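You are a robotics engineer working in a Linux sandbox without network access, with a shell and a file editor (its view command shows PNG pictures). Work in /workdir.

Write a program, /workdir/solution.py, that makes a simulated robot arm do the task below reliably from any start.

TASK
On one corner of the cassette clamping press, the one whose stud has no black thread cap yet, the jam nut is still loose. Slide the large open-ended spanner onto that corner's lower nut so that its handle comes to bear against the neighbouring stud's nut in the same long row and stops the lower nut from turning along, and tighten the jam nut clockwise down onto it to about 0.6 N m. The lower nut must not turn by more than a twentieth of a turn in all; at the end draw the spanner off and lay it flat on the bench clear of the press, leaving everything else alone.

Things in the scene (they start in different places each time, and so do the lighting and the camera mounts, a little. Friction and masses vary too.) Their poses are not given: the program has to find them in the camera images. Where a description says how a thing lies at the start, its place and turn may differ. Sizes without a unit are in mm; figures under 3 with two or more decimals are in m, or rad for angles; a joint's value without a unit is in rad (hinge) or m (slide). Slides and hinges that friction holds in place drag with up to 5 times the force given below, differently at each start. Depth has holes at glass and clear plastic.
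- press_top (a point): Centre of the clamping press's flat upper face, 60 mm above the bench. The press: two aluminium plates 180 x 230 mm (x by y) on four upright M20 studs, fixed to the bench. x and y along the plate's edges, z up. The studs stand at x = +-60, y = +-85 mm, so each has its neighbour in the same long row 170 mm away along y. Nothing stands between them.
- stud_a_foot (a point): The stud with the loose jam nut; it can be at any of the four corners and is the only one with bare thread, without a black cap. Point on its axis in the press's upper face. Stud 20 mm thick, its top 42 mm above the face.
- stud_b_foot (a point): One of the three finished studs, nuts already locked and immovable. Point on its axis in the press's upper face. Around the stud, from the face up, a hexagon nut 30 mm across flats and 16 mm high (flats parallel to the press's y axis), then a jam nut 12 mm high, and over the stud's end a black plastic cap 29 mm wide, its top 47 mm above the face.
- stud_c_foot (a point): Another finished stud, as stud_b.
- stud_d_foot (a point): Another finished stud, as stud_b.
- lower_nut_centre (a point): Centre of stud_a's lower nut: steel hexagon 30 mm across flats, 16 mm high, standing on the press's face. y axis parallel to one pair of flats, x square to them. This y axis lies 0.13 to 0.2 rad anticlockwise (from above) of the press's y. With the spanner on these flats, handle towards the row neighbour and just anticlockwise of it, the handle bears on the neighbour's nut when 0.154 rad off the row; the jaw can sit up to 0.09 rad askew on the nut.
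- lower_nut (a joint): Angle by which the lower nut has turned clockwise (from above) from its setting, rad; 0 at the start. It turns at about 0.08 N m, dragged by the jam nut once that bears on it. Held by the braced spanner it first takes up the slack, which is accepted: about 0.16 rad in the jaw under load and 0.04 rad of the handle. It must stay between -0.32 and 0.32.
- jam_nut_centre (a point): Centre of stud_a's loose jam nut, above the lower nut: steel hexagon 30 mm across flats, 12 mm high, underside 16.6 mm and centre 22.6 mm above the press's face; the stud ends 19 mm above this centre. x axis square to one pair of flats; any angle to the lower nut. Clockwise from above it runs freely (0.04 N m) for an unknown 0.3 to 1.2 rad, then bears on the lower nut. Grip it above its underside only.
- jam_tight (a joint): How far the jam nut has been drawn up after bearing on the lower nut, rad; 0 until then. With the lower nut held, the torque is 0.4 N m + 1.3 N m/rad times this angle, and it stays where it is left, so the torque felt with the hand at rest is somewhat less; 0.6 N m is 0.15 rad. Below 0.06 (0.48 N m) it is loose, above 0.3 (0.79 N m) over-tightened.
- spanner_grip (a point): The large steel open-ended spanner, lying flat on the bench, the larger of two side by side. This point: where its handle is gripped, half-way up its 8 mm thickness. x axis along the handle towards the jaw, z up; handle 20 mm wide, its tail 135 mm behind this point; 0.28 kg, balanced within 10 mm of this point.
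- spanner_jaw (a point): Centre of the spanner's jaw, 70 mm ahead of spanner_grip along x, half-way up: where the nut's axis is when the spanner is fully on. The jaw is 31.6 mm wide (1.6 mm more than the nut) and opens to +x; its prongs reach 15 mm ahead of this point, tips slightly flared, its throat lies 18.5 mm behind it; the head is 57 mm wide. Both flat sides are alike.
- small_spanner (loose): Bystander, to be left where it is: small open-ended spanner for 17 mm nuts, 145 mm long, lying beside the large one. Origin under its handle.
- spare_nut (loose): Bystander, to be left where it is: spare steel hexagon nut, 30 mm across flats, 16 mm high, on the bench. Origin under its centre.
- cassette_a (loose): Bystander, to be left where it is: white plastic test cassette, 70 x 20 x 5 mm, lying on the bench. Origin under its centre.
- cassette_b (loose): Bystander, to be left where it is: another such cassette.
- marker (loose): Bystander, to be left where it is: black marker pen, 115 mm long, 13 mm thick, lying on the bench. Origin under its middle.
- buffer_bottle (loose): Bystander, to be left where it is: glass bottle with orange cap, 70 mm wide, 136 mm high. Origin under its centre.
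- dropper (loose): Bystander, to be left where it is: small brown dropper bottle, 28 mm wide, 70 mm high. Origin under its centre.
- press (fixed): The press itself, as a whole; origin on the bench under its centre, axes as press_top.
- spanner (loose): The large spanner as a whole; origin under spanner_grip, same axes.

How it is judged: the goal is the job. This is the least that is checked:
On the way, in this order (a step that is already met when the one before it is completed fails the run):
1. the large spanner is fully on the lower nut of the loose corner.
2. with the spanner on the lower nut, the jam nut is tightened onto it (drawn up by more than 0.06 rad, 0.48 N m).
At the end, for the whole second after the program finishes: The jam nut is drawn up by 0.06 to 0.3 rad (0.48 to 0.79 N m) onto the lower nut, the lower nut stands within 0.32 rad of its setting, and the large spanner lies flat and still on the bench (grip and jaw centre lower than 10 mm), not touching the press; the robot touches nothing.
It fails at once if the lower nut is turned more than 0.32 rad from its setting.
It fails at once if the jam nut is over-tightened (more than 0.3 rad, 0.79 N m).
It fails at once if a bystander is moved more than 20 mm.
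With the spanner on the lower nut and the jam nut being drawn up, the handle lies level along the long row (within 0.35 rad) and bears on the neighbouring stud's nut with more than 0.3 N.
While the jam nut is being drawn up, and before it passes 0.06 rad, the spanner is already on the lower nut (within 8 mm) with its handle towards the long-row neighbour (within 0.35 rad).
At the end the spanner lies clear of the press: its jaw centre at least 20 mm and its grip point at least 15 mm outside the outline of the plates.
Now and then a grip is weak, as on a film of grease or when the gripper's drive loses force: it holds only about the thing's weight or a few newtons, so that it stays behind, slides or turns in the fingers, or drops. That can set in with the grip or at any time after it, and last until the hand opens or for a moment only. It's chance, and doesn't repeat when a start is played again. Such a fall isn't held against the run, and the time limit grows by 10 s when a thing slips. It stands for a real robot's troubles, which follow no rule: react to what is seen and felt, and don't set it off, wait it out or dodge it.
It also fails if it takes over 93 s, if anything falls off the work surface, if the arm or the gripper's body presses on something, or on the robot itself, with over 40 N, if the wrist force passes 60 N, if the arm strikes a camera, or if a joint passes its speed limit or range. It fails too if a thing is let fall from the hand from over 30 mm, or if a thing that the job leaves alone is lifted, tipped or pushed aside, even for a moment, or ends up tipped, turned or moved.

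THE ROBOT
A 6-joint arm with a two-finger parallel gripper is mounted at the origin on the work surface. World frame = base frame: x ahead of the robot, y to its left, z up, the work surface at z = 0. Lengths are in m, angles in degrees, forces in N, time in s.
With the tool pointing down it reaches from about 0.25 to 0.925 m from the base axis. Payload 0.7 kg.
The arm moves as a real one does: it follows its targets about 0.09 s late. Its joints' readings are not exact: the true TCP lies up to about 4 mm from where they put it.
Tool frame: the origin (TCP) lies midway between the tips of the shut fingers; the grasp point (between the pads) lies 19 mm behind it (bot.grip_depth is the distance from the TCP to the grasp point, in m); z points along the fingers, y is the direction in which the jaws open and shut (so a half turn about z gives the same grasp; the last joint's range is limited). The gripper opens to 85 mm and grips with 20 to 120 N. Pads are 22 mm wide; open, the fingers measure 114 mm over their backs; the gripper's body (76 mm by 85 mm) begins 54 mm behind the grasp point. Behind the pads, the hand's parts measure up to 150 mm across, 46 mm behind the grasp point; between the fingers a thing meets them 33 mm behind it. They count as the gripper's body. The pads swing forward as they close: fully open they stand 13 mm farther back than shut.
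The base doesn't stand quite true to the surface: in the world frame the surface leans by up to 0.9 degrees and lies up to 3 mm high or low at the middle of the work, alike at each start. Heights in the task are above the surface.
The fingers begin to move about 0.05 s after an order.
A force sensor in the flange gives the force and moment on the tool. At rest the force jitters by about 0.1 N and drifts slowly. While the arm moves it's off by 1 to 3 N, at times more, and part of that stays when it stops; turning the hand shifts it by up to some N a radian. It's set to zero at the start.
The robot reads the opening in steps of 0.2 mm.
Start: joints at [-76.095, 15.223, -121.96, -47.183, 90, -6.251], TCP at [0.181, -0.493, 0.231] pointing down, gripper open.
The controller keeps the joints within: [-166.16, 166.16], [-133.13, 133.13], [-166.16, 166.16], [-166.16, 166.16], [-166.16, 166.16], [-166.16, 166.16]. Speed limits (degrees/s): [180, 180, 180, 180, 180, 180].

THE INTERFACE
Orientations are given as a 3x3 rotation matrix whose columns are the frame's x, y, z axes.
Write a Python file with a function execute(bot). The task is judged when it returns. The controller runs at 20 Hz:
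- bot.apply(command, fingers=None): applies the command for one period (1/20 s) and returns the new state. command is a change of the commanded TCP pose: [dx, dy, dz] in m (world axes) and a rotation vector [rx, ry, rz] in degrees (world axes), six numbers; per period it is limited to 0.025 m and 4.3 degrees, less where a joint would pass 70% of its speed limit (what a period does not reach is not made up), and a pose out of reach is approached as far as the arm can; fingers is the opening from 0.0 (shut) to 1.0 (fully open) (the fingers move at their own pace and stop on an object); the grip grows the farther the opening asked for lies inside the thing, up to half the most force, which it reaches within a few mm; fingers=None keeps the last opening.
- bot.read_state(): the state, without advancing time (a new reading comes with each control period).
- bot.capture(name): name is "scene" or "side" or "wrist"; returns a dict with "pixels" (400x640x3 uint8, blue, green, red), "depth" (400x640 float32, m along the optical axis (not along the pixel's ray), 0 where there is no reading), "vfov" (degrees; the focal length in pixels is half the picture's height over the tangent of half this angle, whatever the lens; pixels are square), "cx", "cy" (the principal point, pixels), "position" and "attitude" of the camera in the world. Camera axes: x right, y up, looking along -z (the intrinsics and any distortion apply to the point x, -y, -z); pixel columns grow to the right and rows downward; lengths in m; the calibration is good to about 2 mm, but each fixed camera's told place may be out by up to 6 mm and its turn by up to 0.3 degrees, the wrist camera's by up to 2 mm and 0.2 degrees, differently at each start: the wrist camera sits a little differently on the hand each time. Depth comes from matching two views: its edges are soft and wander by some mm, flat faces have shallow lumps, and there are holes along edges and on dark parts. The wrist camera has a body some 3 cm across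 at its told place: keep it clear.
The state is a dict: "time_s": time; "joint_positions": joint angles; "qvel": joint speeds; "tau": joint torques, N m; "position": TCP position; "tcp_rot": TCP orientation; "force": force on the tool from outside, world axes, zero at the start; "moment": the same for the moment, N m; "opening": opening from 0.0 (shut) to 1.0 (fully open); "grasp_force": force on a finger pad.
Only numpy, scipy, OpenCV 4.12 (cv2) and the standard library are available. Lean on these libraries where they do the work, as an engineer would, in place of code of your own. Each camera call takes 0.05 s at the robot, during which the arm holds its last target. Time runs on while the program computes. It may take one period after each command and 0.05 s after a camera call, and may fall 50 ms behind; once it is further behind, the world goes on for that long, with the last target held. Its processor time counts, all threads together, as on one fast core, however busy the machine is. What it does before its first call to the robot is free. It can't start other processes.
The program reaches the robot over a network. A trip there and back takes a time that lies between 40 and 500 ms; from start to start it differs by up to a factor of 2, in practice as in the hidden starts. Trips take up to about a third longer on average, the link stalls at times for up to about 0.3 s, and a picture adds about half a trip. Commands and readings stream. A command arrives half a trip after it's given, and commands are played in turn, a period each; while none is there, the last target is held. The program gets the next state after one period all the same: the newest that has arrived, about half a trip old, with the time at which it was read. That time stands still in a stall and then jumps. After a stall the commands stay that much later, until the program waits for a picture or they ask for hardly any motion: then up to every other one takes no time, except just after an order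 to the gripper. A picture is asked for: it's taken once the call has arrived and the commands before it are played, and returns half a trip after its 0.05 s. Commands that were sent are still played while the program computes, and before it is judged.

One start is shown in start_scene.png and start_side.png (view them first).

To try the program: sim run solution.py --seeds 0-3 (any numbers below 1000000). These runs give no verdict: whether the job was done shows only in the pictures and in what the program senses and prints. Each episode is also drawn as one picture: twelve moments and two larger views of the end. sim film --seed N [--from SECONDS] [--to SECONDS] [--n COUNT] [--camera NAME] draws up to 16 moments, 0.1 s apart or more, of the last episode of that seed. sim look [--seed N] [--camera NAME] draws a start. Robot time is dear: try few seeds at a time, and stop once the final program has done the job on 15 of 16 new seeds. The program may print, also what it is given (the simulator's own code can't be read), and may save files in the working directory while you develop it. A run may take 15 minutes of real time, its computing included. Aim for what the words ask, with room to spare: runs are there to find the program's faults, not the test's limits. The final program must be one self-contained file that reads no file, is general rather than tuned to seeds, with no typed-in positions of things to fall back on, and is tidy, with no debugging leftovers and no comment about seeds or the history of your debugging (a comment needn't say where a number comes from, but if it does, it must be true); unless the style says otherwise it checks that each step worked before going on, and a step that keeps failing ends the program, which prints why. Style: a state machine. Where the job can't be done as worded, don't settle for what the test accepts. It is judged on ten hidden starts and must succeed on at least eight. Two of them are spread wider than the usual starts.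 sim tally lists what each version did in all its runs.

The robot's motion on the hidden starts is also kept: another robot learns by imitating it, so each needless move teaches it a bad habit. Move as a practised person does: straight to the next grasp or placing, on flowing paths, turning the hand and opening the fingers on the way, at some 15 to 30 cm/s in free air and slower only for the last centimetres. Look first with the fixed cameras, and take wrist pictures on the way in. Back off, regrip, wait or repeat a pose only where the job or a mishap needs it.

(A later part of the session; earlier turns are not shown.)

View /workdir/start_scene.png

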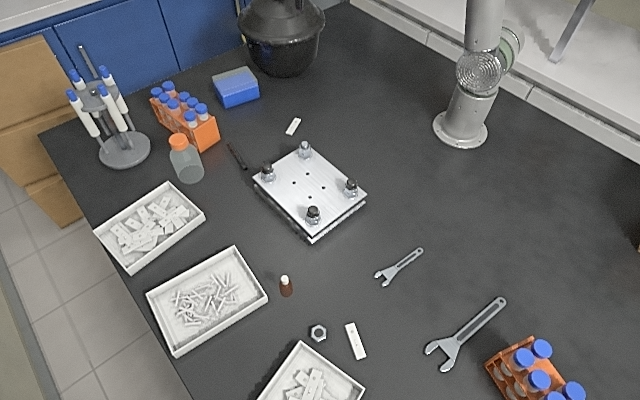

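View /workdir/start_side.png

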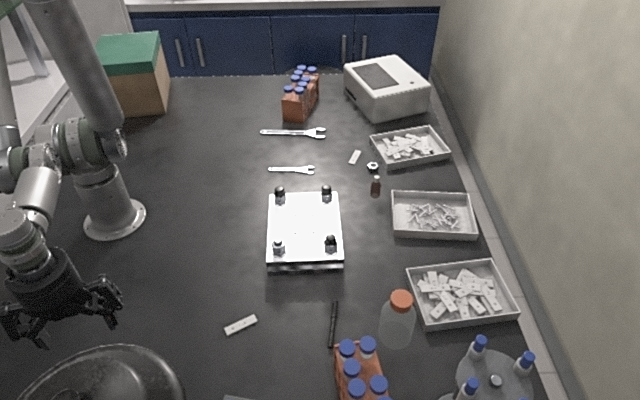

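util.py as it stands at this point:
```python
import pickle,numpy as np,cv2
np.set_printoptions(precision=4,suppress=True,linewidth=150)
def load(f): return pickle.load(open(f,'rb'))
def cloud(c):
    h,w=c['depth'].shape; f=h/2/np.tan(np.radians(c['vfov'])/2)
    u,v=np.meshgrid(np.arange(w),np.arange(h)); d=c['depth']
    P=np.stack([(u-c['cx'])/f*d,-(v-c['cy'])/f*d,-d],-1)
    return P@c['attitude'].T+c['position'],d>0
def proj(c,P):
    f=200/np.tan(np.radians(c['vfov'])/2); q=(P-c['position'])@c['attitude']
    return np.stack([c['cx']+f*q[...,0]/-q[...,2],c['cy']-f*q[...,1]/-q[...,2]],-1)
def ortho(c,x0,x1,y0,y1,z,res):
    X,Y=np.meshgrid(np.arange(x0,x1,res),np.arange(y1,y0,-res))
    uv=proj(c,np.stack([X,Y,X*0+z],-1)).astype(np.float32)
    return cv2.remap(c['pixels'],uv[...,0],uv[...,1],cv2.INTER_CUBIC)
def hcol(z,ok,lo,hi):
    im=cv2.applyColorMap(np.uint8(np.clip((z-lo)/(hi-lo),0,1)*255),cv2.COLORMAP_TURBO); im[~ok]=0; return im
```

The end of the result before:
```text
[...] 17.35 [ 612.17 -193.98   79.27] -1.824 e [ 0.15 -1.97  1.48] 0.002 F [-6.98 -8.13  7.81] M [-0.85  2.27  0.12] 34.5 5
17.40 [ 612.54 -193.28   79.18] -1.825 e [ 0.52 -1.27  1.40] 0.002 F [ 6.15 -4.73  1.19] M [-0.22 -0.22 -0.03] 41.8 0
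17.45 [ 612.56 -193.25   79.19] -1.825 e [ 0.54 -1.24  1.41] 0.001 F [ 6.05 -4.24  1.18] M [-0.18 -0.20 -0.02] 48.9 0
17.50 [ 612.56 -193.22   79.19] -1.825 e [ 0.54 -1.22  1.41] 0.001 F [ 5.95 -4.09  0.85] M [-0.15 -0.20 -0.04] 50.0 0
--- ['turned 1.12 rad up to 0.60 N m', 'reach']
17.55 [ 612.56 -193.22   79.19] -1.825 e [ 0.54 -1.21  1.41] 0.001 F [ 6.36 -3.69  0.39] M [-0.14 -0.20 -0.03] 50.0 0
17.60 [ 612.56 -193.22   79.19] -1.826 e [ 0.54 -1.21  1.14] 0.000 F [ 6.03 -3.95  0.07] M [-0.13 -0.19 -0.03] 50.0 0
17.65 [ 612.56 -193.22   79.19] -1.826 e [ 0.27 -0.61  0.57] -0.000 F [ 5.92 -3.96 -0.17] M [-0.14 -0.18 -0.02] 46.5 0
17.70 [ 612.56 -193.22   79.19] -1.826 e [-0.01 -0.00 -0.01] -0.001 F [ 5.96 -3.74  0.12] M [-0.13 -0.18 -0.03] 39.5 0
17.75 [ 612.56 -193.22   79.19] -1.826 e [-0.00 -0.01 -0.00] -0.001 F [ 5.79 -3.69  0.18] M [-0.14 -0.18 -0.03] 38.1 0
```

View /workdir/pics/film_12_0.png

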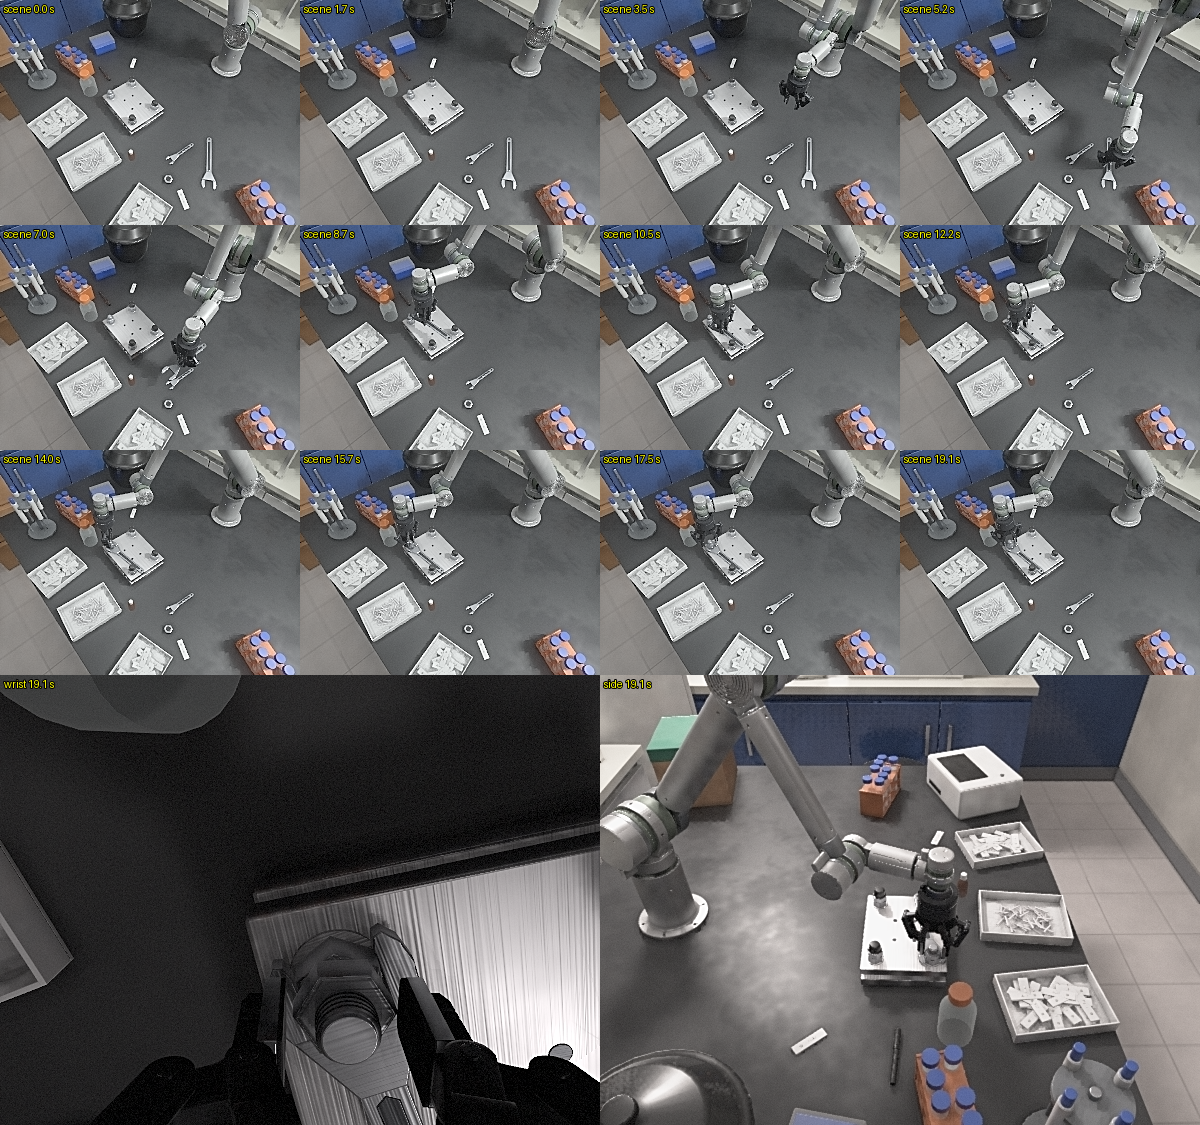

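```bash
cd /workdir; python3 - <<'E'
exec(open('part1.py').read()+open('part2.py').read()+open('part3.py').read())
from util import load
np.set_printoptions(precision=3,suppress=True,linewidth=190,floatmode='fixed',sign=' ')
d=load('data/r_861361.pkl'); L=d['log']
# local linear map pose->joints, to get commanded joints
for t0,t1,st in((9.0,10.6,1),(13.8,17.8,2)):
    S=[l for l in L if t0-.8<l['time_s']<t1+.5]
    X=np.array([coordinates(rigid(l['tcp_rot'],l['position']),l['q'][5]) for l in S]); J=np.array([l['joint_positions'] for l in S]); x0=X.mean(0)
    def F(X): 
        D=np.atleast_2d(X)-x0; return np.c_[np.ones(len(D)),D,D[:,:3]**2,D[:,0]*D[:,1],D[:,0]*D[:,2],D[:,1]*D[:,2]]
    W=np.linalg.lstsq(F(X),J,rcond=None)[0]
    for l in [l for l in S if t0<l['time_s']<t1][::st]:
        print('%.2f'%l['time_s'],'e',(l['joint_positions']-(F(l['q'])@W)[0])[:5],'v',l['qvel'][:5].round(1),'tau',l['tau'][:5].round(2))
    print()
E
cat > probe2.py <<'E'
import pickle,numpy as np
def execute(bot):
    log=[];p=np.zeros(3)
    def go(d,T,rest):
        nonlocal p
        n=int(T*20); p0=p.copy()
        for k in range(1,n+1+int(rest*20)):
            u=min(k/n,1); u=u*u*(3-2*u); q=p0+np.array(d)*u
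            s=bot.apply(np.r_[q-p,0,0,0]); p=q; log.append(dict(s,c=q))
    go([.35,.4,-.03],2.4,2.0)
    go([0,0,-.04],.5,2.0); go([0,-.03,0],.5,2.0); go([.03,0,0],.5,2.0); go([0,0,.04],1.2,1.5); go([-.03,.03,0],1.2,1.5)
    go([.001,0,0],.1,1.2); go([0,-.001,0],.1,1.2); go([0,0,-.001],.1,1.2)
    pickle.dump(log,open('/workdir/data/p2.pkl','wb'))
E
sim run probe2.py --seeds 1; python3 -c "
from util import *
L=load('data/p2.pkl'); p0=L[0]['position']
for l in L[44::2]: print('%.2f'%l['time_s'],(l['c']*1e3).round(1),((l['position']-p0-l['c'])*1e3).round(2),l['tau'].round(2))
"
```

```text
9.05 e [-0.396 -1.692  0.569  2.020 -0.089] v [  0.400  18.400  -1.500 -20.000   0.400] tau [  5.940 -16.280   2.960  -4.060   0.530]
9.10 e [-0.370 -1.452  0.485  1.725 -0.080] v [  0.200  16.800  -1.800 -17.600   0.100] tau [  6.090 -17.490   3.510  -4.120   0.530]
9.15 e [-0.341 -1.152  0.348  1.341 -0.080] v [  0.300  14.700  -1.600 -15.200   0.100] tau [  6.900 -19.510   3.370  -4.160   0.550]
9.20 e [-0.288 -0.853  0.178  0.939 -0.082] v [  0.500  11.700  -0.900 -11.200  -0.100] tau [  6.750 -21.010   3.690  -4.100   0.580]
9.25 e [-0.222 -0.623  0.035  0.631 -0.083] v [ 0.700  8.500  0.100 -7.500  0.000] tau [  6.450 -21.280   4.100  -4.110   0.630]
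9.30 e [-0.164 -0.479 -0.082  0.426 -0.084] v [ 0.300  6.200 -0.100 -4.900 -0.000] tau [  6.350 -20.210   5.850  -4.050   0.630]
9.35 e [-0.121 -0.382 -0.168  0.307 -0.073] v [ 0.500  4.500 -0.000 -3.200  0.400] tau [  6.390 -19.220   7.850  -4.050   0.520]
9.40 e [-0.093 -0.288 -0.220  0.221 -0.070] v [-0.100  3.300  0.000 -2.100 -0.100] tau [  6.410 -18.880   9.740  -4.050   0.530]
9.45 e [-0.075 -0.193 -0.241  0.154 -0.070] v [ 0.200  2.300 -0.000 -1.500 -0.000] tau [  6.480 -19.010  11.320  -4.070   0.530]
9.50 e [-0.060 -0.118 -0.245  0.107 -0.071] v [ 0.200  1.200  0.400 -0.600 -0.100] tau [  6.490 -19.090  12.150  -4.110   0.530]
9.55 e [-0.038 -0.081 -0.207  0.081 -0.071] v [ 0.400  0.300  1.100 -0.500  0.100] tau [  6.430 -18.820  11.660  -4.100   0.550]
9.60 e [ 0.002 -0.080 -0.168  0.047 -0.071] v [ 0.100  0.000  1.100 -0.300 -0.000] tau [  6.220 -18.260  11.400  -4.030   0.520]
9.65 e [ 0.059 -0.090 -0.150  0.017 -0.071] v [-0.000 -0.000  0.900  0.000 -0.000] tau [  5.690 -18.170  11.400  -4.000   0.560]
9.70 e [ 0.131 -0.104 -0.149 -0.014 -0.071] v [-0.100 -0.100  1.000  0.000 -0.000] tau [  3.750 -17.630  11.510  -3.860   0.490]
9.75 e [ 0.210 -0.119 -0.148 -0.047 -0.071] v [ 0.100  0.100  1.000  0.100  0.000] tau [  0.990 -16.830  11.560  -3.660   0.510]
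9.80 e [ 0.289 -0.134 -0.139 -0.082 -0.071] v [ 0.000 -0.100  1.100  0.000 -0.200] tau [ -2.230 -16.020  11.550  -3.360   0.530]
9.85 e [ 0.368 -0.132 -0.125 -0.116 -0.072] v [ 0.000  0.400  1.200 -0.000  0.100] tau [ -5.660 -17.190  11.470  -3.010   0.520]
9.90 e [ 0.444 -0.119 -0.116 -0.150 -0.070] v [-0.400  0.500  1.100 -0.000  0.000] tau [ -8.500 -17.570  11.520  -2.610   0.520]
9.95 e [ 0.475 -0.108 -0.111 -0.185 -0.071] v [-1.600  0.500  0.900 -0.100 -0.200] tau [ -8.400 -17.700  11.530  -2.150   0.470]
10.00 e [ 0.457 -0.100 -0.106 -0.215 -0.071] v [-2.200  0.400  1.000  0.600  0.000] tau [ -7.840 -17.690  11.530  -1.780   0.540]
10.05 e [ 0.415 -0.096 -0.100 -0.184 -0.072] v [-2.500  0.400  1.200  1.500 -0.100] tau [ -7.440 -17.620  11.530  -1.900   0.540]
10.10 e [ 0.364 -0.094 -0.099 -0.146 -0.072] v [-2.400  0.300  1.000  1.400  0.000] tau [ -7.210 -17.710  11.530  -1.940   0.530]
10.15 e [ 0.314 -0.092 -0.098 -0.120 -0.073] v [-2.500  0.400  1.100  1.200 -0.100] tau [ -7.070 -17.700  11.560  -1.920   0.480]
10.20 e [ 0.271 -0.091 -0.096 -0.101 -0.073] v [-2.500  0.300  1.100  1.100 -0.000] tau [ -7.030 -17.700  11.580  -1.920   0.530]
10.25 e [ 0.236 -0.091 -0.095 -0.086 -0.073] v [-2.200  0.200  1.100  1.100 -0.000] tau [ -7.030 -17.670  11.590  -1.920   0.520]
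10.30 e [ 0.209 -0.091 -0.094 -0.073 -0.073] v [-2.000  0.200  1.000  0.900  0.200] tau [ -7.040 -17.670  11.580  -1.930   0.520]
10.35 e [ 0.189 -0.092 -0.093 -0.063 -0.073] v [-1.900  0.500  0.900  0.900  0.100] tau [ -7.070 -17.650  11.590  -1.900   0.530]
10.40 e [ 0.175 -0.092 -0.093 -0.055 -0.074] v [-1.700  0.300  1.100  0.800  0.000] tau [ -7.110 -17.690  11.560  -1.920   0.520]
10.45 e [ 0.165 -0.092 -0.093 -0.049 -0.073] v [-1.600  0.300  1.100  0.700 -0.000] tau [ -7.080 -17.690  11.610  -1.940   0.530]
10.50 e [ 0.159 -0.093 -0.093 -0.044 -0.074] v [-1.700  0.200  1.000  0.700  0.100] tau [ -7.130 -17.730  11.620  -1.940   0.530]
10.55 e [ 0.155 -0.093 -0.093 -0.040 -0.074] v [-1.400  0.300  1.000  0.600  0.100] tau [ -7.170 -17.740  11.630  -1.920   0.550]

13.85 e [ 0.094 -1.376  0.007  1.081 -0.082] v [-3.100  9.400  0.800 -7.600  0.000] tau [ -4.850 -16.280  11.310  -3.680  -0.080]
13.95 e [-0.042 -1.088  0.107  0.897 -0.081] v [-0.000  8.900 -0.000 -9.200 -0.000] tau [ -6.160 -16.270   9.810  -3.600   0.040]
14.05 e [-0.045 -0.574  0.141  0.444 -0.080] v [ 0.000  6.200  0.100 -5.500  0.000] tau [ -5.310 -19.480   7.670  -3.580   0.190]
14.15 e [-0.045 -0.195  0.145  0.123 -0.080] v [-0.000  2.100 -0.100 -1.900  0.100] tau [ -4.870 -19.680   6.190  -3.590   0.340]
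14.25 e [-0.045 -0.102  0.146  0.017 -0.080] v [ 0.100  0.200  0.000 -0.500  0.200] tau [ -4.470 -17.570   4.900  -3.550   0.500]
14.35 e [-0.045 -0.102  0.150 -0.031 -0.067] v [ 0.100 -0.800  0.100 -1.900 -0.200] tau [ -4.120 -16.570   3.620  -3.130   0.510]
14.45 e [-0.045 -0.105  0.145 -0.078 -0.069] v [ 0.000  0.100  0.000  0.100  0.200] tau [ -4.030 -16.450   3.400  -3.140   0.520]
14.55 e [-0.045 -0.106  0.145 -0.077 -0.068] v [-0.000  0.100 -0.000 -0.100  0.100] tau [ -4.050 -16.420   3.400  -3.130   0.540]
14.65 e [-0.045 -0.105  0.145 -0.077 -0.068] v [-0.100  0.100  0.100  0.100  0.000] tau [ -4.050 -16.410   3.400  -3.150   0.530]
14.75 e [-0.046 -0.105  0.145 -0.077 -0.071] v [-0.100 -0.100  0.000  0.100  0.000] tau [ -4.020 -16.410   3.430  -3.120   0.520]
14.85 e [-0.047 -0.106  0.144 -0.076 -0.077] v [-0.000  0.000 -0.200  0.000 -0.200] tau [ -3.990 -16.390   3.440  -3.050   0.510]
14.95 e [-0.048 -0.106  0.143 -0.075 -0.085] v [-0.100  0.100  0.000  0.100 -0.000] tau [ -3.950 -16.450   3.510  -3.090   0.470]
15.05 e [-0.050 -0.106  0.142 -0.074 -0.096] v [ 0.000 -0.000 -0.200 -0.000 -0.600] tau [ -3.880 -16.470   3.550  -2.970   0.500]
15.15 e [-0.050 -0.107  0.134 -0.076 -0.116] v [-0.000 -0.200 -0.200 -0.200 -0.200] tau [ -3.880 -16.440   4.020  -2.990   0.530]
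15.25 e [-0.050 -0.108  0.131 -0.075 -0.134] v [-0.000 -0.100 -0.200 -0.100 -0.400] tau [ -3.830 -16.460   3.860  -2.960   0.640]
15.35 e [-0.051 -0.108  0.129 -0.073 -0.152] v [-0.100  0.100  0.200 -0.100 -0.200] tau [ -3.800 -16.490   3.910  -2.910   0.720]
15.45 e [-0.051 -0.110  0.120 -0.075 -0.168] v [ 0.100  0.100  0.100  0.000 -0.100] tau [ -3.760 -16.520   4.200  -2.860   0.800]
15.55 e [-0.051 -0.110  0.118 -0.073 -0.184] v [ 0.100  0.100 -0.000 -0.100 -0.200] tau [ -3.750 -16.480   4.260  -2.810   0.910]
15.65 e [-0.052 -0.111  0.109 -0.074 -0.199] v [-0.000 -0.000 -0.200  0.000 -0.100] tau [ -3.720 -16.530   4.760  -2.790   0.940]
15.75 e [-0.052 -0.112  0.106 -0.072 -0.213] v [ 0.100 -0.000  0.000  0.100 -0.100] tau [ -3.690 -16.550   4.570  -2.750   1.020]
15.85 e [-0.052 -0.113  0.098 -0.072 -0.225] v [-0.100  0.000 -0.300 -0.200 -0.000] tau [ -3.670 -16.500   5.150  -2.640   1.070]
15.95 e [-0.052 -0.114  0.093 -0.072 -0.236] v [-0.000 -0.000 -0.100 -0.200 -0.300] tau [ -3.640 -16.560   4.960  -2.620   1.120]
16.05 e [-0.052 -0.116  0.084 -0.072 -0.245] v [-0.000  0.000 -0.000 -0.200 -0.200] tau [ -3.610 -16.590   5.440  -2.560   1.120]
16.15 e [-0.052 -0.116  0.080 -0.071 -0.257] v [ 0.200  0.000 -0.000  0.000 -0.100] tau [ -3.620 -16.630   5.290  -2.450   1.230]
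16.25 e [-0.052 -0.118  0.070 -0.072 -0.264] v [ 0.000  0.100 -0.100 -0.100 -0.000] tau [ -3.630 -16.600   5.670  -2.470   1.270]
16.35 e [-0.052 -0.119  0.068 -0.070 -0.269] v [-0.000 -0.100 -0.100  0.200 -0.000] tau [ -3.610 -16.630   5.640  -2.370   1.290]
16.45 e [-0.052 -0.119  0.066 -0.069 -0.272] v [ 0.000 -0.000 -0.100  0.100 -0.000] tau [ -3.620 -16.610   5.670  -2.380   1.310]
16.55 e [-0.052 -0.120  0.059 -0.071 -0.273] v [ 0.000  0.000 -0.100 -0.100  0.000] tau [ -3.620 -16.620   5.880  -2.360   1.270]
16.65 e [-0.052 -0.120  0.057 -0.070 -0.274] v [-0.100  0.100 -0.100 -0.000 -0.100] tau [ -3.650 -16.620   5.920  -2.340   1.310]
16.75 e [-0.052 -0.120  0.056 -0.069 -0.275] v [ 0.100 -0.100  0.100  0.200 -0.200] tau [ -3.590 -16.650   5.940  -2.290   1.300]
16.85 e [-0.052 -0.121  0.052 -0.069 -0.279] v [ 0.100  0.000 -0.300 -0.200  0.000] tau [ -3.580 -16.660   6.340  -2.270   1.340]
16.95 e [-0.052 -0.122  0.047 -0.070 -0.280] v [ 0.000 -0.100  0.100 -0.100  0.000] tau [ -3.580 -16.680   6.230  -2.250   1.310]
17.05 e [-0.052 -0.122  0.046 -0.069 -0.280] v [-0.100  0.100  0.000 -0.100  0.000] tau [ -3.600 -16.670   6.240  -2.190   1.330]
17.15 e [-0.052 -0.122  0.045 -0.069 -0.280] v [-0.100  0.100  0.000 -0.100  0.000] tau [ -3.610 -16.660   6.200  -2.250   1.310]
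17.25 e [-0.052 -0.122  0.045 -0.069 -0.280] v [ 0.100  0.000  0.000  0.200  0.000] tau [ -3.590 -16.660   6.210  -2.240   1.340]
17.35 e [-0.057 -0.103  0.043 -0.038 -0.298] v [-0.500  1.100  0.400  0.900  3.500] tau [ -3.300 -16.720   6.570  -2.650   1.700]
17.45 e [-0.052 -0.088  0.055 -0.042 -0.095] v [ 0.200  0.300 -0.100 -0.300  0.200] tau [ -3.210 -16.790   6.260  -2.300   0.400]
17.55 e [-0.049 -0.088  0.054 -0.042 -0.094] v [ 0.200 -0.100  0.000  0.100 -0.000] tau [ -2.560 -16.120   6.130  -1.960   0.450]
17.65 e [-0.025 -0.028  0.025 -0.038 -0.047] v [ 0.100  0.000 -0.200 -0.000 -0.200] tau [ -2.070 -17.150   6.140  -1.430   0.480]
17.75 e [-0.000  0.000 -0.000 -0.000 -0.000] v [-0.000  0.100 -0.100  0.100  0.100] tau [ -3.230 -19.520   7.030  -1.380   0.110]

seed 1: ran (22.53 s)
  peaks (forces smoothed over 0.04 s; joint_speed as a share of its limit): {'wrist_N': 0.99, 'joint_speed': 0.23}
seed 1 drawn, picture: /workdir/pics/film_13_1.png
1 run
2.23 [346.1 395.5 -29.7] [-12.24 -11.01   3.46] [ 5.15 -7.57 13.21 -1.39 -0.02  0.53]
2.33 [349.6 399.5 -30. ] [-7.07 -6.34  2.55] [ 4.77 -9.85 12.55 -1.46 -0.03  0.53]
2.42 [350. 400. -30.] [-2.54 -1.96  1.5 ] [  4.43 -11.08  12.4   -1.47  -0.01   0.54]
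2.52 [350. 400. -30.] [-0.4  -0.06  0.76] [  5.31 -10.65  12.66  -1.46  -0.03   0.5 ]
2.62 [350. 400. -30.] [-0.22 -0.1   0.64] [ 4.8  -9.36 12.95 -1.44 -0.03  0.53]
2.73 [350. 400. -30.] [-0.1  -0.13  0.67] [ 4.47 -9.17 12.96 -1.45 -0.    0.53]
2.83 [350. 400. -30.] [-0.02 -0.15  0.63] [ 4.31 -9.25 12.97 -1.43 -0.01  0.51]
2.92 [350. 400. -30.] [ 0.02 -0.17  0.57] [ 4.18 -9.26 13.01 -1.49 -0.02  0.47]
3.02 [350. 400. -30.] [ 0.05 -0.17  0.54] [ 4.   -9.29 12.99 -1.4  -0.03  0.45]
3.12 [350. 400. -30.] [ 0.07 -0.18  0.52] [ 3.86 -9.28 12.95 -1.46 -0.05  0.45]
3.23 [350. 400. -30.] [ 0.08 -0.18  0.51] [ 3.71 -9.29 12.97 -1.5  -0.04  0.43]
3.33 [350. 400. -30.] [ 0.08 -0.18  0.51] [ 3.55 -9.25 12.98 -1.42 -0.04  0.43]
3.42 [350. 400. -30.] [ 0.09 -0.18  0.51] [ 3.41 -9.27 12.96 -1.47  0.02  0.39]
3.52 [350. 400. -30.] [ 0.09 -0.18  0.51] [ 3.28 -9.3  13.01 -1.45 -0.01  0.39]
3.62 [350. 400. -30.] [ 0.09 -0.18  0.51] [ 3.13 -9.26 12.99 -1.46 -0.03  0.36]
3.72 [350. 400. -30.] [ 0.09 -0.18  0.51] [ 2.98 -9.25 12.96 -1.43 -0.    0.38]
3.83 [350. 400. -30.] [ 0.09 -0.19  0.51] [ 2.8  -9.3  12.98 -1.44 -0.04  0.34]
3.92 [350. 400. -30.] [ 0.09 -0.19  0.51] [ 2.69 -9.27 12.99 -1.44 -0.02  0.34]
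4.02 [350. 400. -30.] [ 0.09 -0.18  0.51] [ 2.55 -9.29 12.98 -1.42 -0.03  0.32]
4.12 [350. 400. -30.] [ 0.09 -0.19  0.51] [ 2.37 -9.28 12.98 -1.44 -0.02  0.26]
4.22 [350. 400. -30.] [ 0.09 -0.19  0.51] [ 2.37 -9.26 12.97 -1.46 -0.04  0.28]
4.33 [350. 400. -30.] [ 0.09 -0.19  0.51] [ 2.39 -9.25 12.99 -1.43 -0.01  0.32]
4.42 [350.  400.  -31.1] [ 0.09 -0.18  1.63] [ 2.34 -9.27 12.98 -1.48 -0.04  0.3 ]
4.53 [350.  400.  -38.6] [ 0.07 -0.18  8.85] [ 2.3  -4.52 10.57 -3.08 -0.02  0.28]
4.62 [350. 400. -50.] [ 2.3  -0.81 17.6 ] [ 2.12 -1.28  1.54 -3.55 -0.03  0.27]
4.72 [350.  400.  -61.4] [ 2.74 -0.95 20.17] [ 2.05 -4.69  3.33 -3.7  -0.01  0.28]
4.82 [350.  400.  -68.9] [ 2.12 -0.77 15.08] [ 2.05 -9.43  3.75 -3.65 -0.04  0.25]
4.92 [350. 400. -70.] [ 1.66 -0.64  4.96] [  1.97 -15.72   3.84  -3.5   -0.05   0.26]
5.03 [350. 400. -70.] [ 0.79 -0.39  0.24] [  1.84 -15.79   3.99  -3.63  -0.05   0.23]
5.12 [350. 400. -70.] [ 0.78 -0.38  0.19] [  1.71 -16.08   3.11  -3.47  -0.04   0.26]
5.22 [350. 400. -70.] [ 0.51 -0.3   0.  ] [  1.53 -18.21   3.23  -3.55   0.01   0.22]
5.33 [350. 400. -70.] [ 0.27 -0.24 -0.16] [  1.36 -19.85   3.23  -3.55  -0.03   0.22]
5.42 [350. 400. -70.] [ 0.15 -0.2  -0.24] [  1.22 -21.34   3.23  -3.53  -0.02   0.22]
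5.53 [350. 400. -70.] [ 0.05 -0.17 -0.3 ] [  1.1  -23.02   3.21  -3.54  -0.02   0.2 ]
5.62 [350. 400. -70.] [ 0.01 -0.16 -0.33] [  0.95 -24.63   3.19  -3.53  -0.05   0.12]
5.72 [350. 400. -70.] [-0.02 -0.15 -0.35] [  0.78 -26.25   3.23  -3.54  -0.04   0.17]
5.83 [350. 400. -70.] [-0.04 -0.15 -0.36] [  0.67 -27.82   3.23  -3.54  -0.04   0.15]
5.92 [350. 400. -70.] [-0.05 -0.15 -0.37] [  0.49 -29.42   3.2   -3.58  -0.02   0.12]
6.03 [350. 400. -70.] [-0.05 -0.14 -0.37] [  0.38 -30.61   3.2   -3.56  -0.03   0.11]
6.12 [350. 400. -70.] [-0.   -0.16 -0.02] [  0.24 -29.09   3.25  -3.58   0.01   0.1 ]
6.22 [350. 400. -70.] [ 0.05 -0.17  0.32] [  0.09 -29.05   3.22  -3.56  -0.03   0.07]
6.33 [350. 400. -70.] [ 0.07 -0.18  0.44] [ -0.11 -29.1    3.23  -3.53  -0.06   0.04]
6.42 [350. 400. -70.] [ 0.08 -0.18  0.48] [ -0.23 -29.17   3.25  -3.54  -0.04   0.02]
6.53 [350. 400. -70.] [ 0.08 -0.18  0.5 ] [ -0.42 -29.16   3.25  -3.56  -0.06  -0.02]
6.62 [350. 400. -70.] [ 0.08 -0.18  0.5 ] [ -0.48 -29.19   3.22  -3.55  -0.04  -0.  ]
6.72 [350. 400. -70.] [ 0.08 -0.18  0.51] [ -0.65 -29.18   3.25  -3.56  -0.06   0.02]
6.83 [350. 400. -70.] [ 0.08 -0.18  0.51] [ -0.71 -29.18   3.26  -3.6   -0.08  -0.02]
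6.92 [350.  399.2 -70. ] [0.08 0.66 0.51] [ -0.73 -29.19   3.24  -3.56  -0.08  -0.02]
7.03 [350.  393.5 -70. ] [0.08 6.3  0.51] [ -6.57 -28.23   3.98  -3.49  -0.06  -0.44]
7.12 [350. 385. -70.] [-0.29 12.73  0.51] [-10.69 -23.69   7.92  -2.87  -0.03  -0.54]
7.22 [350.  376.5 -70. ] [-1.42 14.    0.64] [ -8.74 -16.07  13.28  -1.62  -0.05  -0.52]
7.33 [350.  370.8 -70. ] [-0.78  9.91  2.27] [-6.67 -8.41 11.93 -1.38 -0.04 -0.55]
7.42 [350. 370. -70.] [-0.21  2.76  2.57] [ -4.68 -10.32  11.55  -1.43  -0.06  -0.49]
7.53 [350. 370. -70.] [-0.2  -0.49  1.75] [ -5.15 -11.28  11.76  -1.48  -0.05  -0.52]
7.62 [350. 370. -70.] [-0.2  -0.62  1.11] [ -5.29 -10.9   12.01  -1.47  -0.03  -0.51]
7.72 [350. 370. -70.] [-0.15 -0.64  0.83] [ -4.67 -10.81  11.97  -1.47  -0.06  -0.51]
7.83 [350. 370. -70.] [-0.09 -0.66  0.66] [ -4.11 -10.76  11.97  -1.45  -0.04  -0.49]
7.92 [350. 370. -70.] [-0.06 -0.67  0.58] [ -3.6  -10.72  11.99  -1.47  -0.03  -0.52]
8.03 [350. 370. -70.] [-0.05 -0.68  0.54] [ -3.14 -10.71  11.95  -1.46  -0.03  -0.53]
8.12 [350. 370. -70.] [-0.03 -0.68  0.52] [ -2.67 -10.71  11.96  -1.45  -0.07  -0.53]
8.22 [350. 370. -70.] [-0.03 -0.69  0.52] [ -2.22 -10.7   11.97  -1.47  -0.07  -0.54]
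8.32 [350. 370. -70.] [-0.02 -0.69  0.51] [ -1.64 -10.69  11.99  -1.46  -0.08  -0.49]
8.42 [350. 370. -70.] [-0.02 -0.69  0.51] [ -1.23 -10.7   11.96  -1.46  -0.06  -0.52]
8.52 [350. 370. -70.] [-0.02 -0.69  0.51] [ -0.72 -10.69  11.97  -1.46  -0.05  -0.5 ]
8.62 [350. 370. -70.] [-0.02 -0.69  0.51] [ -0.19 -10.71  11.98  -1.45  -0.05  -0.51]
8.72 [350. 370. -70.] [-0.02 -0.69  0.51] [  0.34 -10.68  12.    -1.46  -0.05  -0.51]
8.82 [350. 370. -70.] [-0.02 -0.69  0.51] [  0.72 -10.69  11.97  -1.46  -0.04  -0.5 ]
8.92 [350. 370. -70.] [-0.02 -0.69  0.51] [  1.25 -10.67  12.    -1.45  -0.05  -0.5 ]
9.03 [350. 370. -70.] [-0.02 -0.69  0.51] [  1.77 -10.72  11.98  -1.45  -0.05  -0.5 ]
9.12 [350. 370. -70.] [-0.02 -0.69  0.51] [  2.16 -10.68  12.02  -1.46  -0.06  -0.54]
9.22 [350. 370. -70.] [-0.02 -0.69  0.51] [  2.16 -10.72  11.97  -1.4   -0.04  -0.5 ]
9.32 [350. 370. -70.] [-0.02 -0.69  0.51] [  2.16 -10.72  11.99  -1.48  -0.03  -0.53]
9.43 [350.8 370.  -70. ] [-0.86 -0.69  0.51] [  2.18 -10.68  11.99  -1.46  -0.1   -0.52]
9.53 [356.5 370.  -70. ] [-6.28 -0.76  0.54] [ 4.28 -8.33 13.31 -1.41 -0.06 -0.35]
9.62 [365. 370. -70.] [-11.4   -1.53   0.66] [ 7.96 -7.38 13.88 -1.39 -0.05  0.57]
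9.72 [373.5 370.  -70. ] [-12.23  -1.58   0.73] [ 7.13 -9.18 13.13 -1.38 -0.08  0.55]
9.82 [379.2 370.  -70. ] [-8.92 -1.17  0.55] [  6.43 -11.67  12.29  -1.42  -0.07   0.52]
9.93 [380. 370. -70.] [-2.63 -0.73  0.32] [  5.8  -14.3   11.17  -1.46  -0.08   0.51]
10.02 [380. 370. -70.] [ 0.07 -0.44  0.17] [  5.89 -14.41  11.34  -1.49  -0.03   0.5 ]
10.12 [380. 370. -70.] [ 0.15 -0.31  0.11] [  6.3  -14.69  11.79  -1.48  -0.05   0.5 ]
10.22 [380. 370. -70.] [ 0.15 -0.31  0.11] [  6.23 -15.72  11.57  -1.45  -0.06   0.48]
10.32 [380. 370. -70.] [ 0.15 -0.31  0.11] [  6.22 -16.7   11.42  -1.47  -0.06   0.52]
10.42 [380. 370. -70.] [ 0.15 -0.31  0.1 ] [  6.17 -17.51  11.24  -1.48  -0.07   0.55]
10.53 [380. 370. -70.] [ 0.15 -0.31  0.1 ] [  6.14 -18.44  11.07  -1.48  -0.05   0.52]
10.62 [380. 370. -70.] [ 0.15 -0.31  0.1 ] [  6.14 -19.32  10.9   -1.48  -0.07   0.54]
10.72 [380. 370. -70.] [ 0.15 -0.31  0.11] [  6.11 -20.17  10.74  -1.48  -0.03   0.54]
10.82 [380. 370. -70.] [ 0.15 -0.31  0.1 ] [  6.11 -21.06  10.6   -1.5   -0.06   0.49]
10.92 [380. 370. -70.] [ 0.15 -0.31  0.11] [  6.08 -21.86  10.41  -1.52  -0.05   0.48]
11.03 [380. 370. -70.] [ 0.15 -0.31  0.1 ] [  6.05 -22.8   10.23  -1.52  -0.08   0.49]
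11.12 [380. 370. -70.] [ 0.15 -0.31  0.11] [  6.04 -23.64  10.08  -1.56  -0.07   0.54]
11.22 [380. 370. -70.] [ 0.15 -0.31  0.11] [  5.98 -24.46   9.96  -1.54  -0.07   0.51]
11.32 [380. 370. -70.] [ 0.15 -0.31  0.1 ] [  5.99 -25.39   9.79  -1.61  -0.08   0.51]
11.42 [380. 370. -70.] [ 0.15 -0.31  0.11] [  5.97 -26.21   9.61  -1.58  -0.03   0.51]
11.53 [380. 370. -70.] [ 0.15 -0.31  0.11] [  5.95 -27.19   9.43  -1.61  -0.09   0.53]
11.62 [380. 370. -70.] [ 0.15 -0.31  0.11] [  5.92 -28.03   9.24  -1.64  -0.06   0.5 ]
11.72 [380. 370. -70.] [ 0.15 -0.31  0.1 ] [  5.9  -28.29   9.21  -1.62  -0.09   0.54]
11.82 [380. 370. -70.] [ 0.15 -0.31  0.11] [  5.97 -28.29   9.22  -1.61  -0.05   0.52]
11.93 [380.  370.  -69.8] [ 0.15 -0.31 -0.1 ] [  5.91 -28.3    9.21  -1.6   -0.06   0.53]
12.03 [380.  370.  -68.3] [ 0.15 -0.31 -1.61] [  5.92 -30.56   9.52  -1.31  -0.1    0.51]
12.12 [380.  370.  -65.5] [-0.32 -0.16 -4.3 ] [  5.92 -33.35  11.    -1.46  -0.07   0.49]
12.22 [380.  370.  -61.8] [-1.1   0.1  -6.35] [  5.86 -32.91  13.2   -1.46  -0.05   0.51]
12.32 [380.  370.  -57.3] [-0.75 -0.01 -6.9 ] [  5.83 -32.27  12.72  -1.39  -0.04   0.52]
12.43 [380.  370.  -52.5] [-0.32 -0.16 -6.61] [  5.85 -31.79  12.79  -1.4   -0.08   0.53]
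12.53 [380.  370.  -47.5] [-0.13 -0.22 -6.59] [  5.83 -31.45  12.93  -1.36  -0.09   0.51]
12.62 [380.  370.  -42.7] [-0.03 -0.25 -6.32] [  5.78 -31.07  12.97  -1.37  -0.09   0.53]
12.72 [380.  370.  -38.2] [ 0.04 -0.27 -5.74] [  5.77 -30.61  13.11  -1.41  -0.07   0.53]
12.82 [380.  370.  -34.5] [ 0.08 -0.28 -5.18] [  5.78 -30.18  13.13  -1.4   -0.06   0.51]
12.92 [380.  370.  -31.7] [ 0.1  -0.29 -3.82] [  5.74 -29.7   13.19  -1.41  -0.05   0.51]
13.02 [380.  370.  -30.2] [ 0.12 -0.3  -2.07] [  5.73 -29.22  13.16  -1.45  -0.07   0.52]
13.12 [380. 370. -30.] [ 0.14 -0.31 -0.  ] [  5.71 -28.61  13.09  -1.46  -0.13   0.54]
13.22 [380. 370. -30.] [ 0.13 -0.3   0.65] [  5.66 -28.88  13.17  -1.47  -0.08   0.55]
13.32 [380. 370. -30.] [ 0.07 -0.28  0.61] [  5.71 -28.69  13.2   -1.45  -0.08   0.53]
13.43 [380. 370. -30.] [ 0.07 -0.28  0.61] [  5.65 -28.43  13.22  -1.49  -0.1    0.57]
13.53 [380. 370. -30.] [ 0.07 -0.28  0.61] [  5.64 -28.22  13.21  -1.45  -0.11   0.53]
13.62 [380. 370. -30.] [ 0.07 -0.28  0.61] [  5.64 -28.04  13.24  -1.5   -0.09   0.51]
13.72 [380. 370. -30.] [ 0.07 -0.28  0.61] [  5.62 -27.82  13.21  -1.52  -0.08   0.55]
13.82 [380. 370. -30.] [ 0.07 -0.28  0.61] [  5.57 -27.67  13.21  -1.54  -0.08   0.53]
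13.93 [380. 370. -30.] [ 0.07 -0.28  0.61] [  5.57 -27.48  13.2   -1.56  -0.1    0.52]
14.03 [380. 370. -30.] [ 0.07 -0.28  0.61] [  5.53 -27.29  13.21  -1.56  -0.09   0.51]
14.12 [380. 370. -30.] [ 0.07 -0.28  0.61] [  5.5  -27.07  13.2   -1.57  -0.09   0.54]
14.22 [380. 370. -30.] [ 0.07 -0.28  0.61] [  5.5  -26.89  13.17  -1.58  -0.11   0.51]
14.32 [380. 370. -30.] [ 0.07 -0.28  0.61] [  5.5  -26.71  13.18  -1.64  -0.09   0.54]
14.43 [380. 370. -30.] [ 0.07 -0.28  0.61] [  5.45 -26.49  13.17  -1.61  -0.12   0.51]
14.52 [380. 370. -30.] [ 0.07 -0.28  0.61] [  5.47 -26.35  13.18  -1.65  -0.07   0.53]
14.62 [379.8 370.2 -30. ] [ 0.22 -0.43  0.61] [  5.43 -26.18  13.19  -1.65  -0.11   0.53]
14.72 [378.7 371.3 -30. ] [ 1.36 -1.57  0.61] [  5.91 -27.07  12.45  -1.73  -0.1    0.57]
14.82 [376.6 373.4 -30. ] [ 3.46 -3.52  0.7 ] [  7.27 -32.03   6.87  -2.51  -0.1    0.5 ]
14.92 [373.8 376.2 -30. ] [ 5.78 -5.12  1.49] [  7.03 -31.02   3.14  -3.65  -0.08   0.53]
15.03 [370.5 379.5 -30. ] [ 5.76 -5.38  1.17] [  6.91 -30.57   4.12  -3.58  -0.08   0.54]
15.12 [366.9 383.1 -30. ] [ 5.71 -5.57  0.88] [  6.81 -30.22   4.14  -3.59  -0.09   0.53]
15.22 [363.1 386.9 -30. ] [ 5.64 -5.62  0.77] [  6.75 -29.82   4.14  -3.6   -0.13   0.54]
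15.32 [359.5 390.5 -30. ] [ 5.72 -5.76  0.71] [  6.69 -29.47   4.13  -3.55  -0.08   0.5 ]
15.43 [356.2 393.8 -30. ] [ 4.93 -5.03  0.66] [  6.66 -28.99   4.12  -3.56  -0.1    0.55]
15.52 [353.4 396.6 -30. ] [ 4.49 -4.62  0.63] [  6.53 -28.58   4.23  -3.54  -0.08   0.51]
15.62 [351.3 398.7 -30. ] [ 3.23 -3.39  0.61] [  6.4  -28.03   4.3   -3.54  -0.11   0.51]
15.72 [350.2 399.8 -30. ] [ 2.14 -2.31  0.6 ] [  6.24 -27.67   4.4   -3.59  -0.08   0.53]
15.82 [350. 400. -30.] [ 0.6  -0.77  0.6 ] [  6.12 -27.17   4.54  -3.55  -0.04   0.55]
15.93 [350. 400. -30.] [ 0.08 -0.27  0.59] [  6.28 -27.41   4.42  -3.6   -0.07   0.52]
16.02 [350. 400. -30.] [ 0.08 -0.26  0.59] [  6.2  -27.19   4.3   -3.55  -0.11   0.5 ]
16.12 [350. 400. -30.] [ 0.08 -0.26  0.59] [  6.1  -26.95   4.35  -3.55  -0.07   0.53]
16.23 [350. 400. -30.] [ 0.09 -0.26  0.59] [  6.02 -26.81   4.36  -3.53  -0.09   0.52]
16.32 [350. 400. -30.] [ 0.09 -0.26  0.59] [  5.97 -26.68   4.32  -3.54  -0.17   0.53]
16.42 [350. 400. -30.] [ 0.09 -0.26  0.59] [  5.91 -26.52   4.34  -3.56  -0.13   0.54]
16.52 [350. 400. -30.] [ 0.09 -0.26  0.59] [  5.89 -26.41   4.34  -3.51  -0.11   0.51]
16.62 [350. 400. -30.] [ 0.09 -0.26  0.59] [  5.86 -26.25   4.37  -3.54  -0.12   0.47]
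16.72 [350. 400. -30.] [ 0.09 -0.26  0.59] [  5.79 -26.14   4.37  -3.57  -0.11   0.5 ]
16.82 [350. 400. -30.] [ 0.09 -0.26  0.59] [  5.73 -25.98   4.38  -3.53  -0.14   0.48]
16.93 [350. 400. -30.] [ 0.09 -0.26  0.59] [  5.66 -25.82   4.39  -3.54  -0.09   0.46]
17.02 [350. 400. -30.] [ 0.09 -0.26  0.59] [  5.66 -25.71   4.37  -3.55  -0.1    0.48]
17.12 [350. 400. -30.] [ 0.09 -0.26  0.59] [  5.58 -25.57   4.34  -3.54  -0.13   0.48]
17.22 [350. 400. -30.] [ 0.09 -0.26  0.59] [  5.54 -25.42   4.37  -3.53  -0.11   0.5 ]
17.32 [350.5 400.  -30. ] [-0.41 -0.26  0.59] [  5.53 -25.29   4.36  -3.52  -0.11   0.5 ]
17.43 [351. 400. -30.] [-0.91 -0.26  0.59] [  6.12 -22.3    6.23  -3.34  -0.11   0.53]
17.52 [351. 400. -30.] [-0.91 -0.26  0.59] [  6.59 -19.95   8.44  -2.97  -0.09   0.51]
17.62 [351. 400. -30.] [-0.91 -0.26  0.59] [  6.75 -18.67   9.62  -2.76  -0.09   0.55]
17.72 [351. 400. -30.] [-0.91 -0.26  0.59] [  6.98 -17.21  10.79  -2.57  -0.07   0.57]
17.82 [351. 400. -30.] [-0.91 -0.26  0.59] [  7.29 -15.58  12.04  -2.4   -0.11   0.6 ]
17.93 [351. 400. -30.] [-0.91 -0.26  0.59] [  7.61 -13.77  13.48  -2.12  -0.11   0.49]
18.02 [351. 400. -30.] [-0.53 -0.31  0.89] [  6.81 -12.18  12.94  -1.98  -0.08   0.48]
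18.12 [351. 400. -30.] [-0.07 -0.16  1.23] [  6.39 -10.69  12.97  -1.85  -0.12   0.49]
18.22 [351. 400. -30.] [ 0.15 -0.12  1.39] [ 6.48 -9.03 12.99 -1.59 -0.12  0.49]
18.32 [351. 400. -30.] [ 0.27 -0.13  1.48] [ 6.56 -8.07 12.98 -1.45 -0.1   0.51]
18.42 [351. 400. -30.] [ 0.25 -0.12  1.08] [ 6.54 -9.37 12.96 -1.46 -0.12  0.5 ]
18.52 [351. 400. -30.] [ 0.14 -0.09  0.71] [ 6.5  -9.43 13.01 -1.48 -0.12  0.52]
18.62 [351.  399.5 -30. ] [0.14 0.41 0.59] [ 6.53 -9.36 12.97 -1.47 -0.11  0.49]
18.73 [351. 399. -30.] [0.15 0.91 0.55] [ 3.97 -9.19 13.06 -1.47 -0.12  0.32]
18.82 [351. 399. -30.] [0.27 0.87 0.54] [ 2.04 -9.42 12.93 -1.44 -0.09 -0.28]
18.92 [351. 399. -30.] [0.29 0.87 0.52] [ 1.   -9.39 12.99 -1.46 -0.11 -0.52]
19.02 [351. 399. -30.] [0.29 0.87 0.51] [-0.54 -9.37 12.98 -1.44 -0.11 -0.49]
19.12 [351. 399. -30.] [0.28 0.87 0.51] [-1.99 -9.38 12.99 -1.44 -0.11 -0.53]
19.23 [351. 399. -30.] [0.28 0.87 0.5 ] [-3.46 -9.4  13.01 -1.45 -0.1  -0.54]
19.32 [351. 399. -30.] [0.28 0.87 0.5 ] [-4.97 -9.43 12.97 -1.49 -0.08 -0.51]
19.43 [351. 399. -30.] [0.28 0.87 0.5 ] [-6.45 -9.43 13.01 -1.46 -0.09 -0.51]
19.52 [351. 399. -30.] [0.28 0.87 0.5 ] [-7.82 -9.44 12.98 -1.43 -0.14 -0.52]
19.62 [351. 399. -30.] [0.22 0.57 0.5 ] [-6.95 -9.5  12.97 -1.46 -0.13 -0.5 ]
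19.72 [351. 399. -30.] [0.15 0.17 0.5 ] [-6.87 -9.46 13.01 -1.45 -0.11 -0.49]
19.82 [351. 399. -30.] [ 0.1  -0.11  0.5 ] [-6.88 -9.49 12.93 -1.47 -0.1  -0.52]
19.93 [351.  399.  -30.5] [ 0.08 -0.24  1.  ] [-6.9  -9.54 12.97 -1.46 -0.12 -0.5 ]
20.02 [351. 399. -31.] [ 0.07 -0.29  1.44] [-6.99 -7.7  12.13 -2.05 -0.09 -0.55]
20.12 [351. 399. -31.] [-0.01 -0.28  0.65] [ -6.93 -10.07  11.24  -3.    -0.12  -0.5 ]
20.22 [351. 399. -31.] [-0.05 -0.28  0.34] [-6.95 -9.66 10.68 -3.57 -0.15 -0.49]
20.32 [351. 399. -31.] [ 0.15 -0.34  0.5 ] [-6.91 -9.84 10.13 -3.55 -0.12 -0.54]
20.43 [351. 399. -31.] [ 0.34 -0.39  0.65] [-6.88 -9.98  9.51 -3.57 -0.16 -0.54]
20.52 [351. 399. -31.] [ 0.44 -0.42  0.73] [ -6.87 -10.17   8.94  -3.54  -0.11  -0.55]
20.62 [351. 399. -31.] [ 0.51 -0.44  0.78] [ -6.87 -10.33   8.38  -3.55  -0.09  -0.52]
20.72 [351. 399. -31.] [ 0.55 -0.45  0.81] [ -6.81 -10.53   7.88  -3.56  -0.15  -0.51]
20.82 [351. 399. -31.] [ 0.57 -0.46  0.84] [ -6.83 -10.64   7.33  -3.57  -0.15  -0.53]
20.93 [351. 399. -31.] [ 0.59 -0.47  0.85] [ -6.79 -10.89   6.67  -3.56  -0.17  -0.5 ]
21.02 [351. 399. -31.] [ 0.6  -0.47  0.86] [ -6.77 -11.01   6.13  -3.54  -0.11  -0.52]
21.12 [351. 399. -31.] [ 0.61 -0.47  0.87] [ -6.74 -11.15   5.6   -3.58  -0.12  -0.52]
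```

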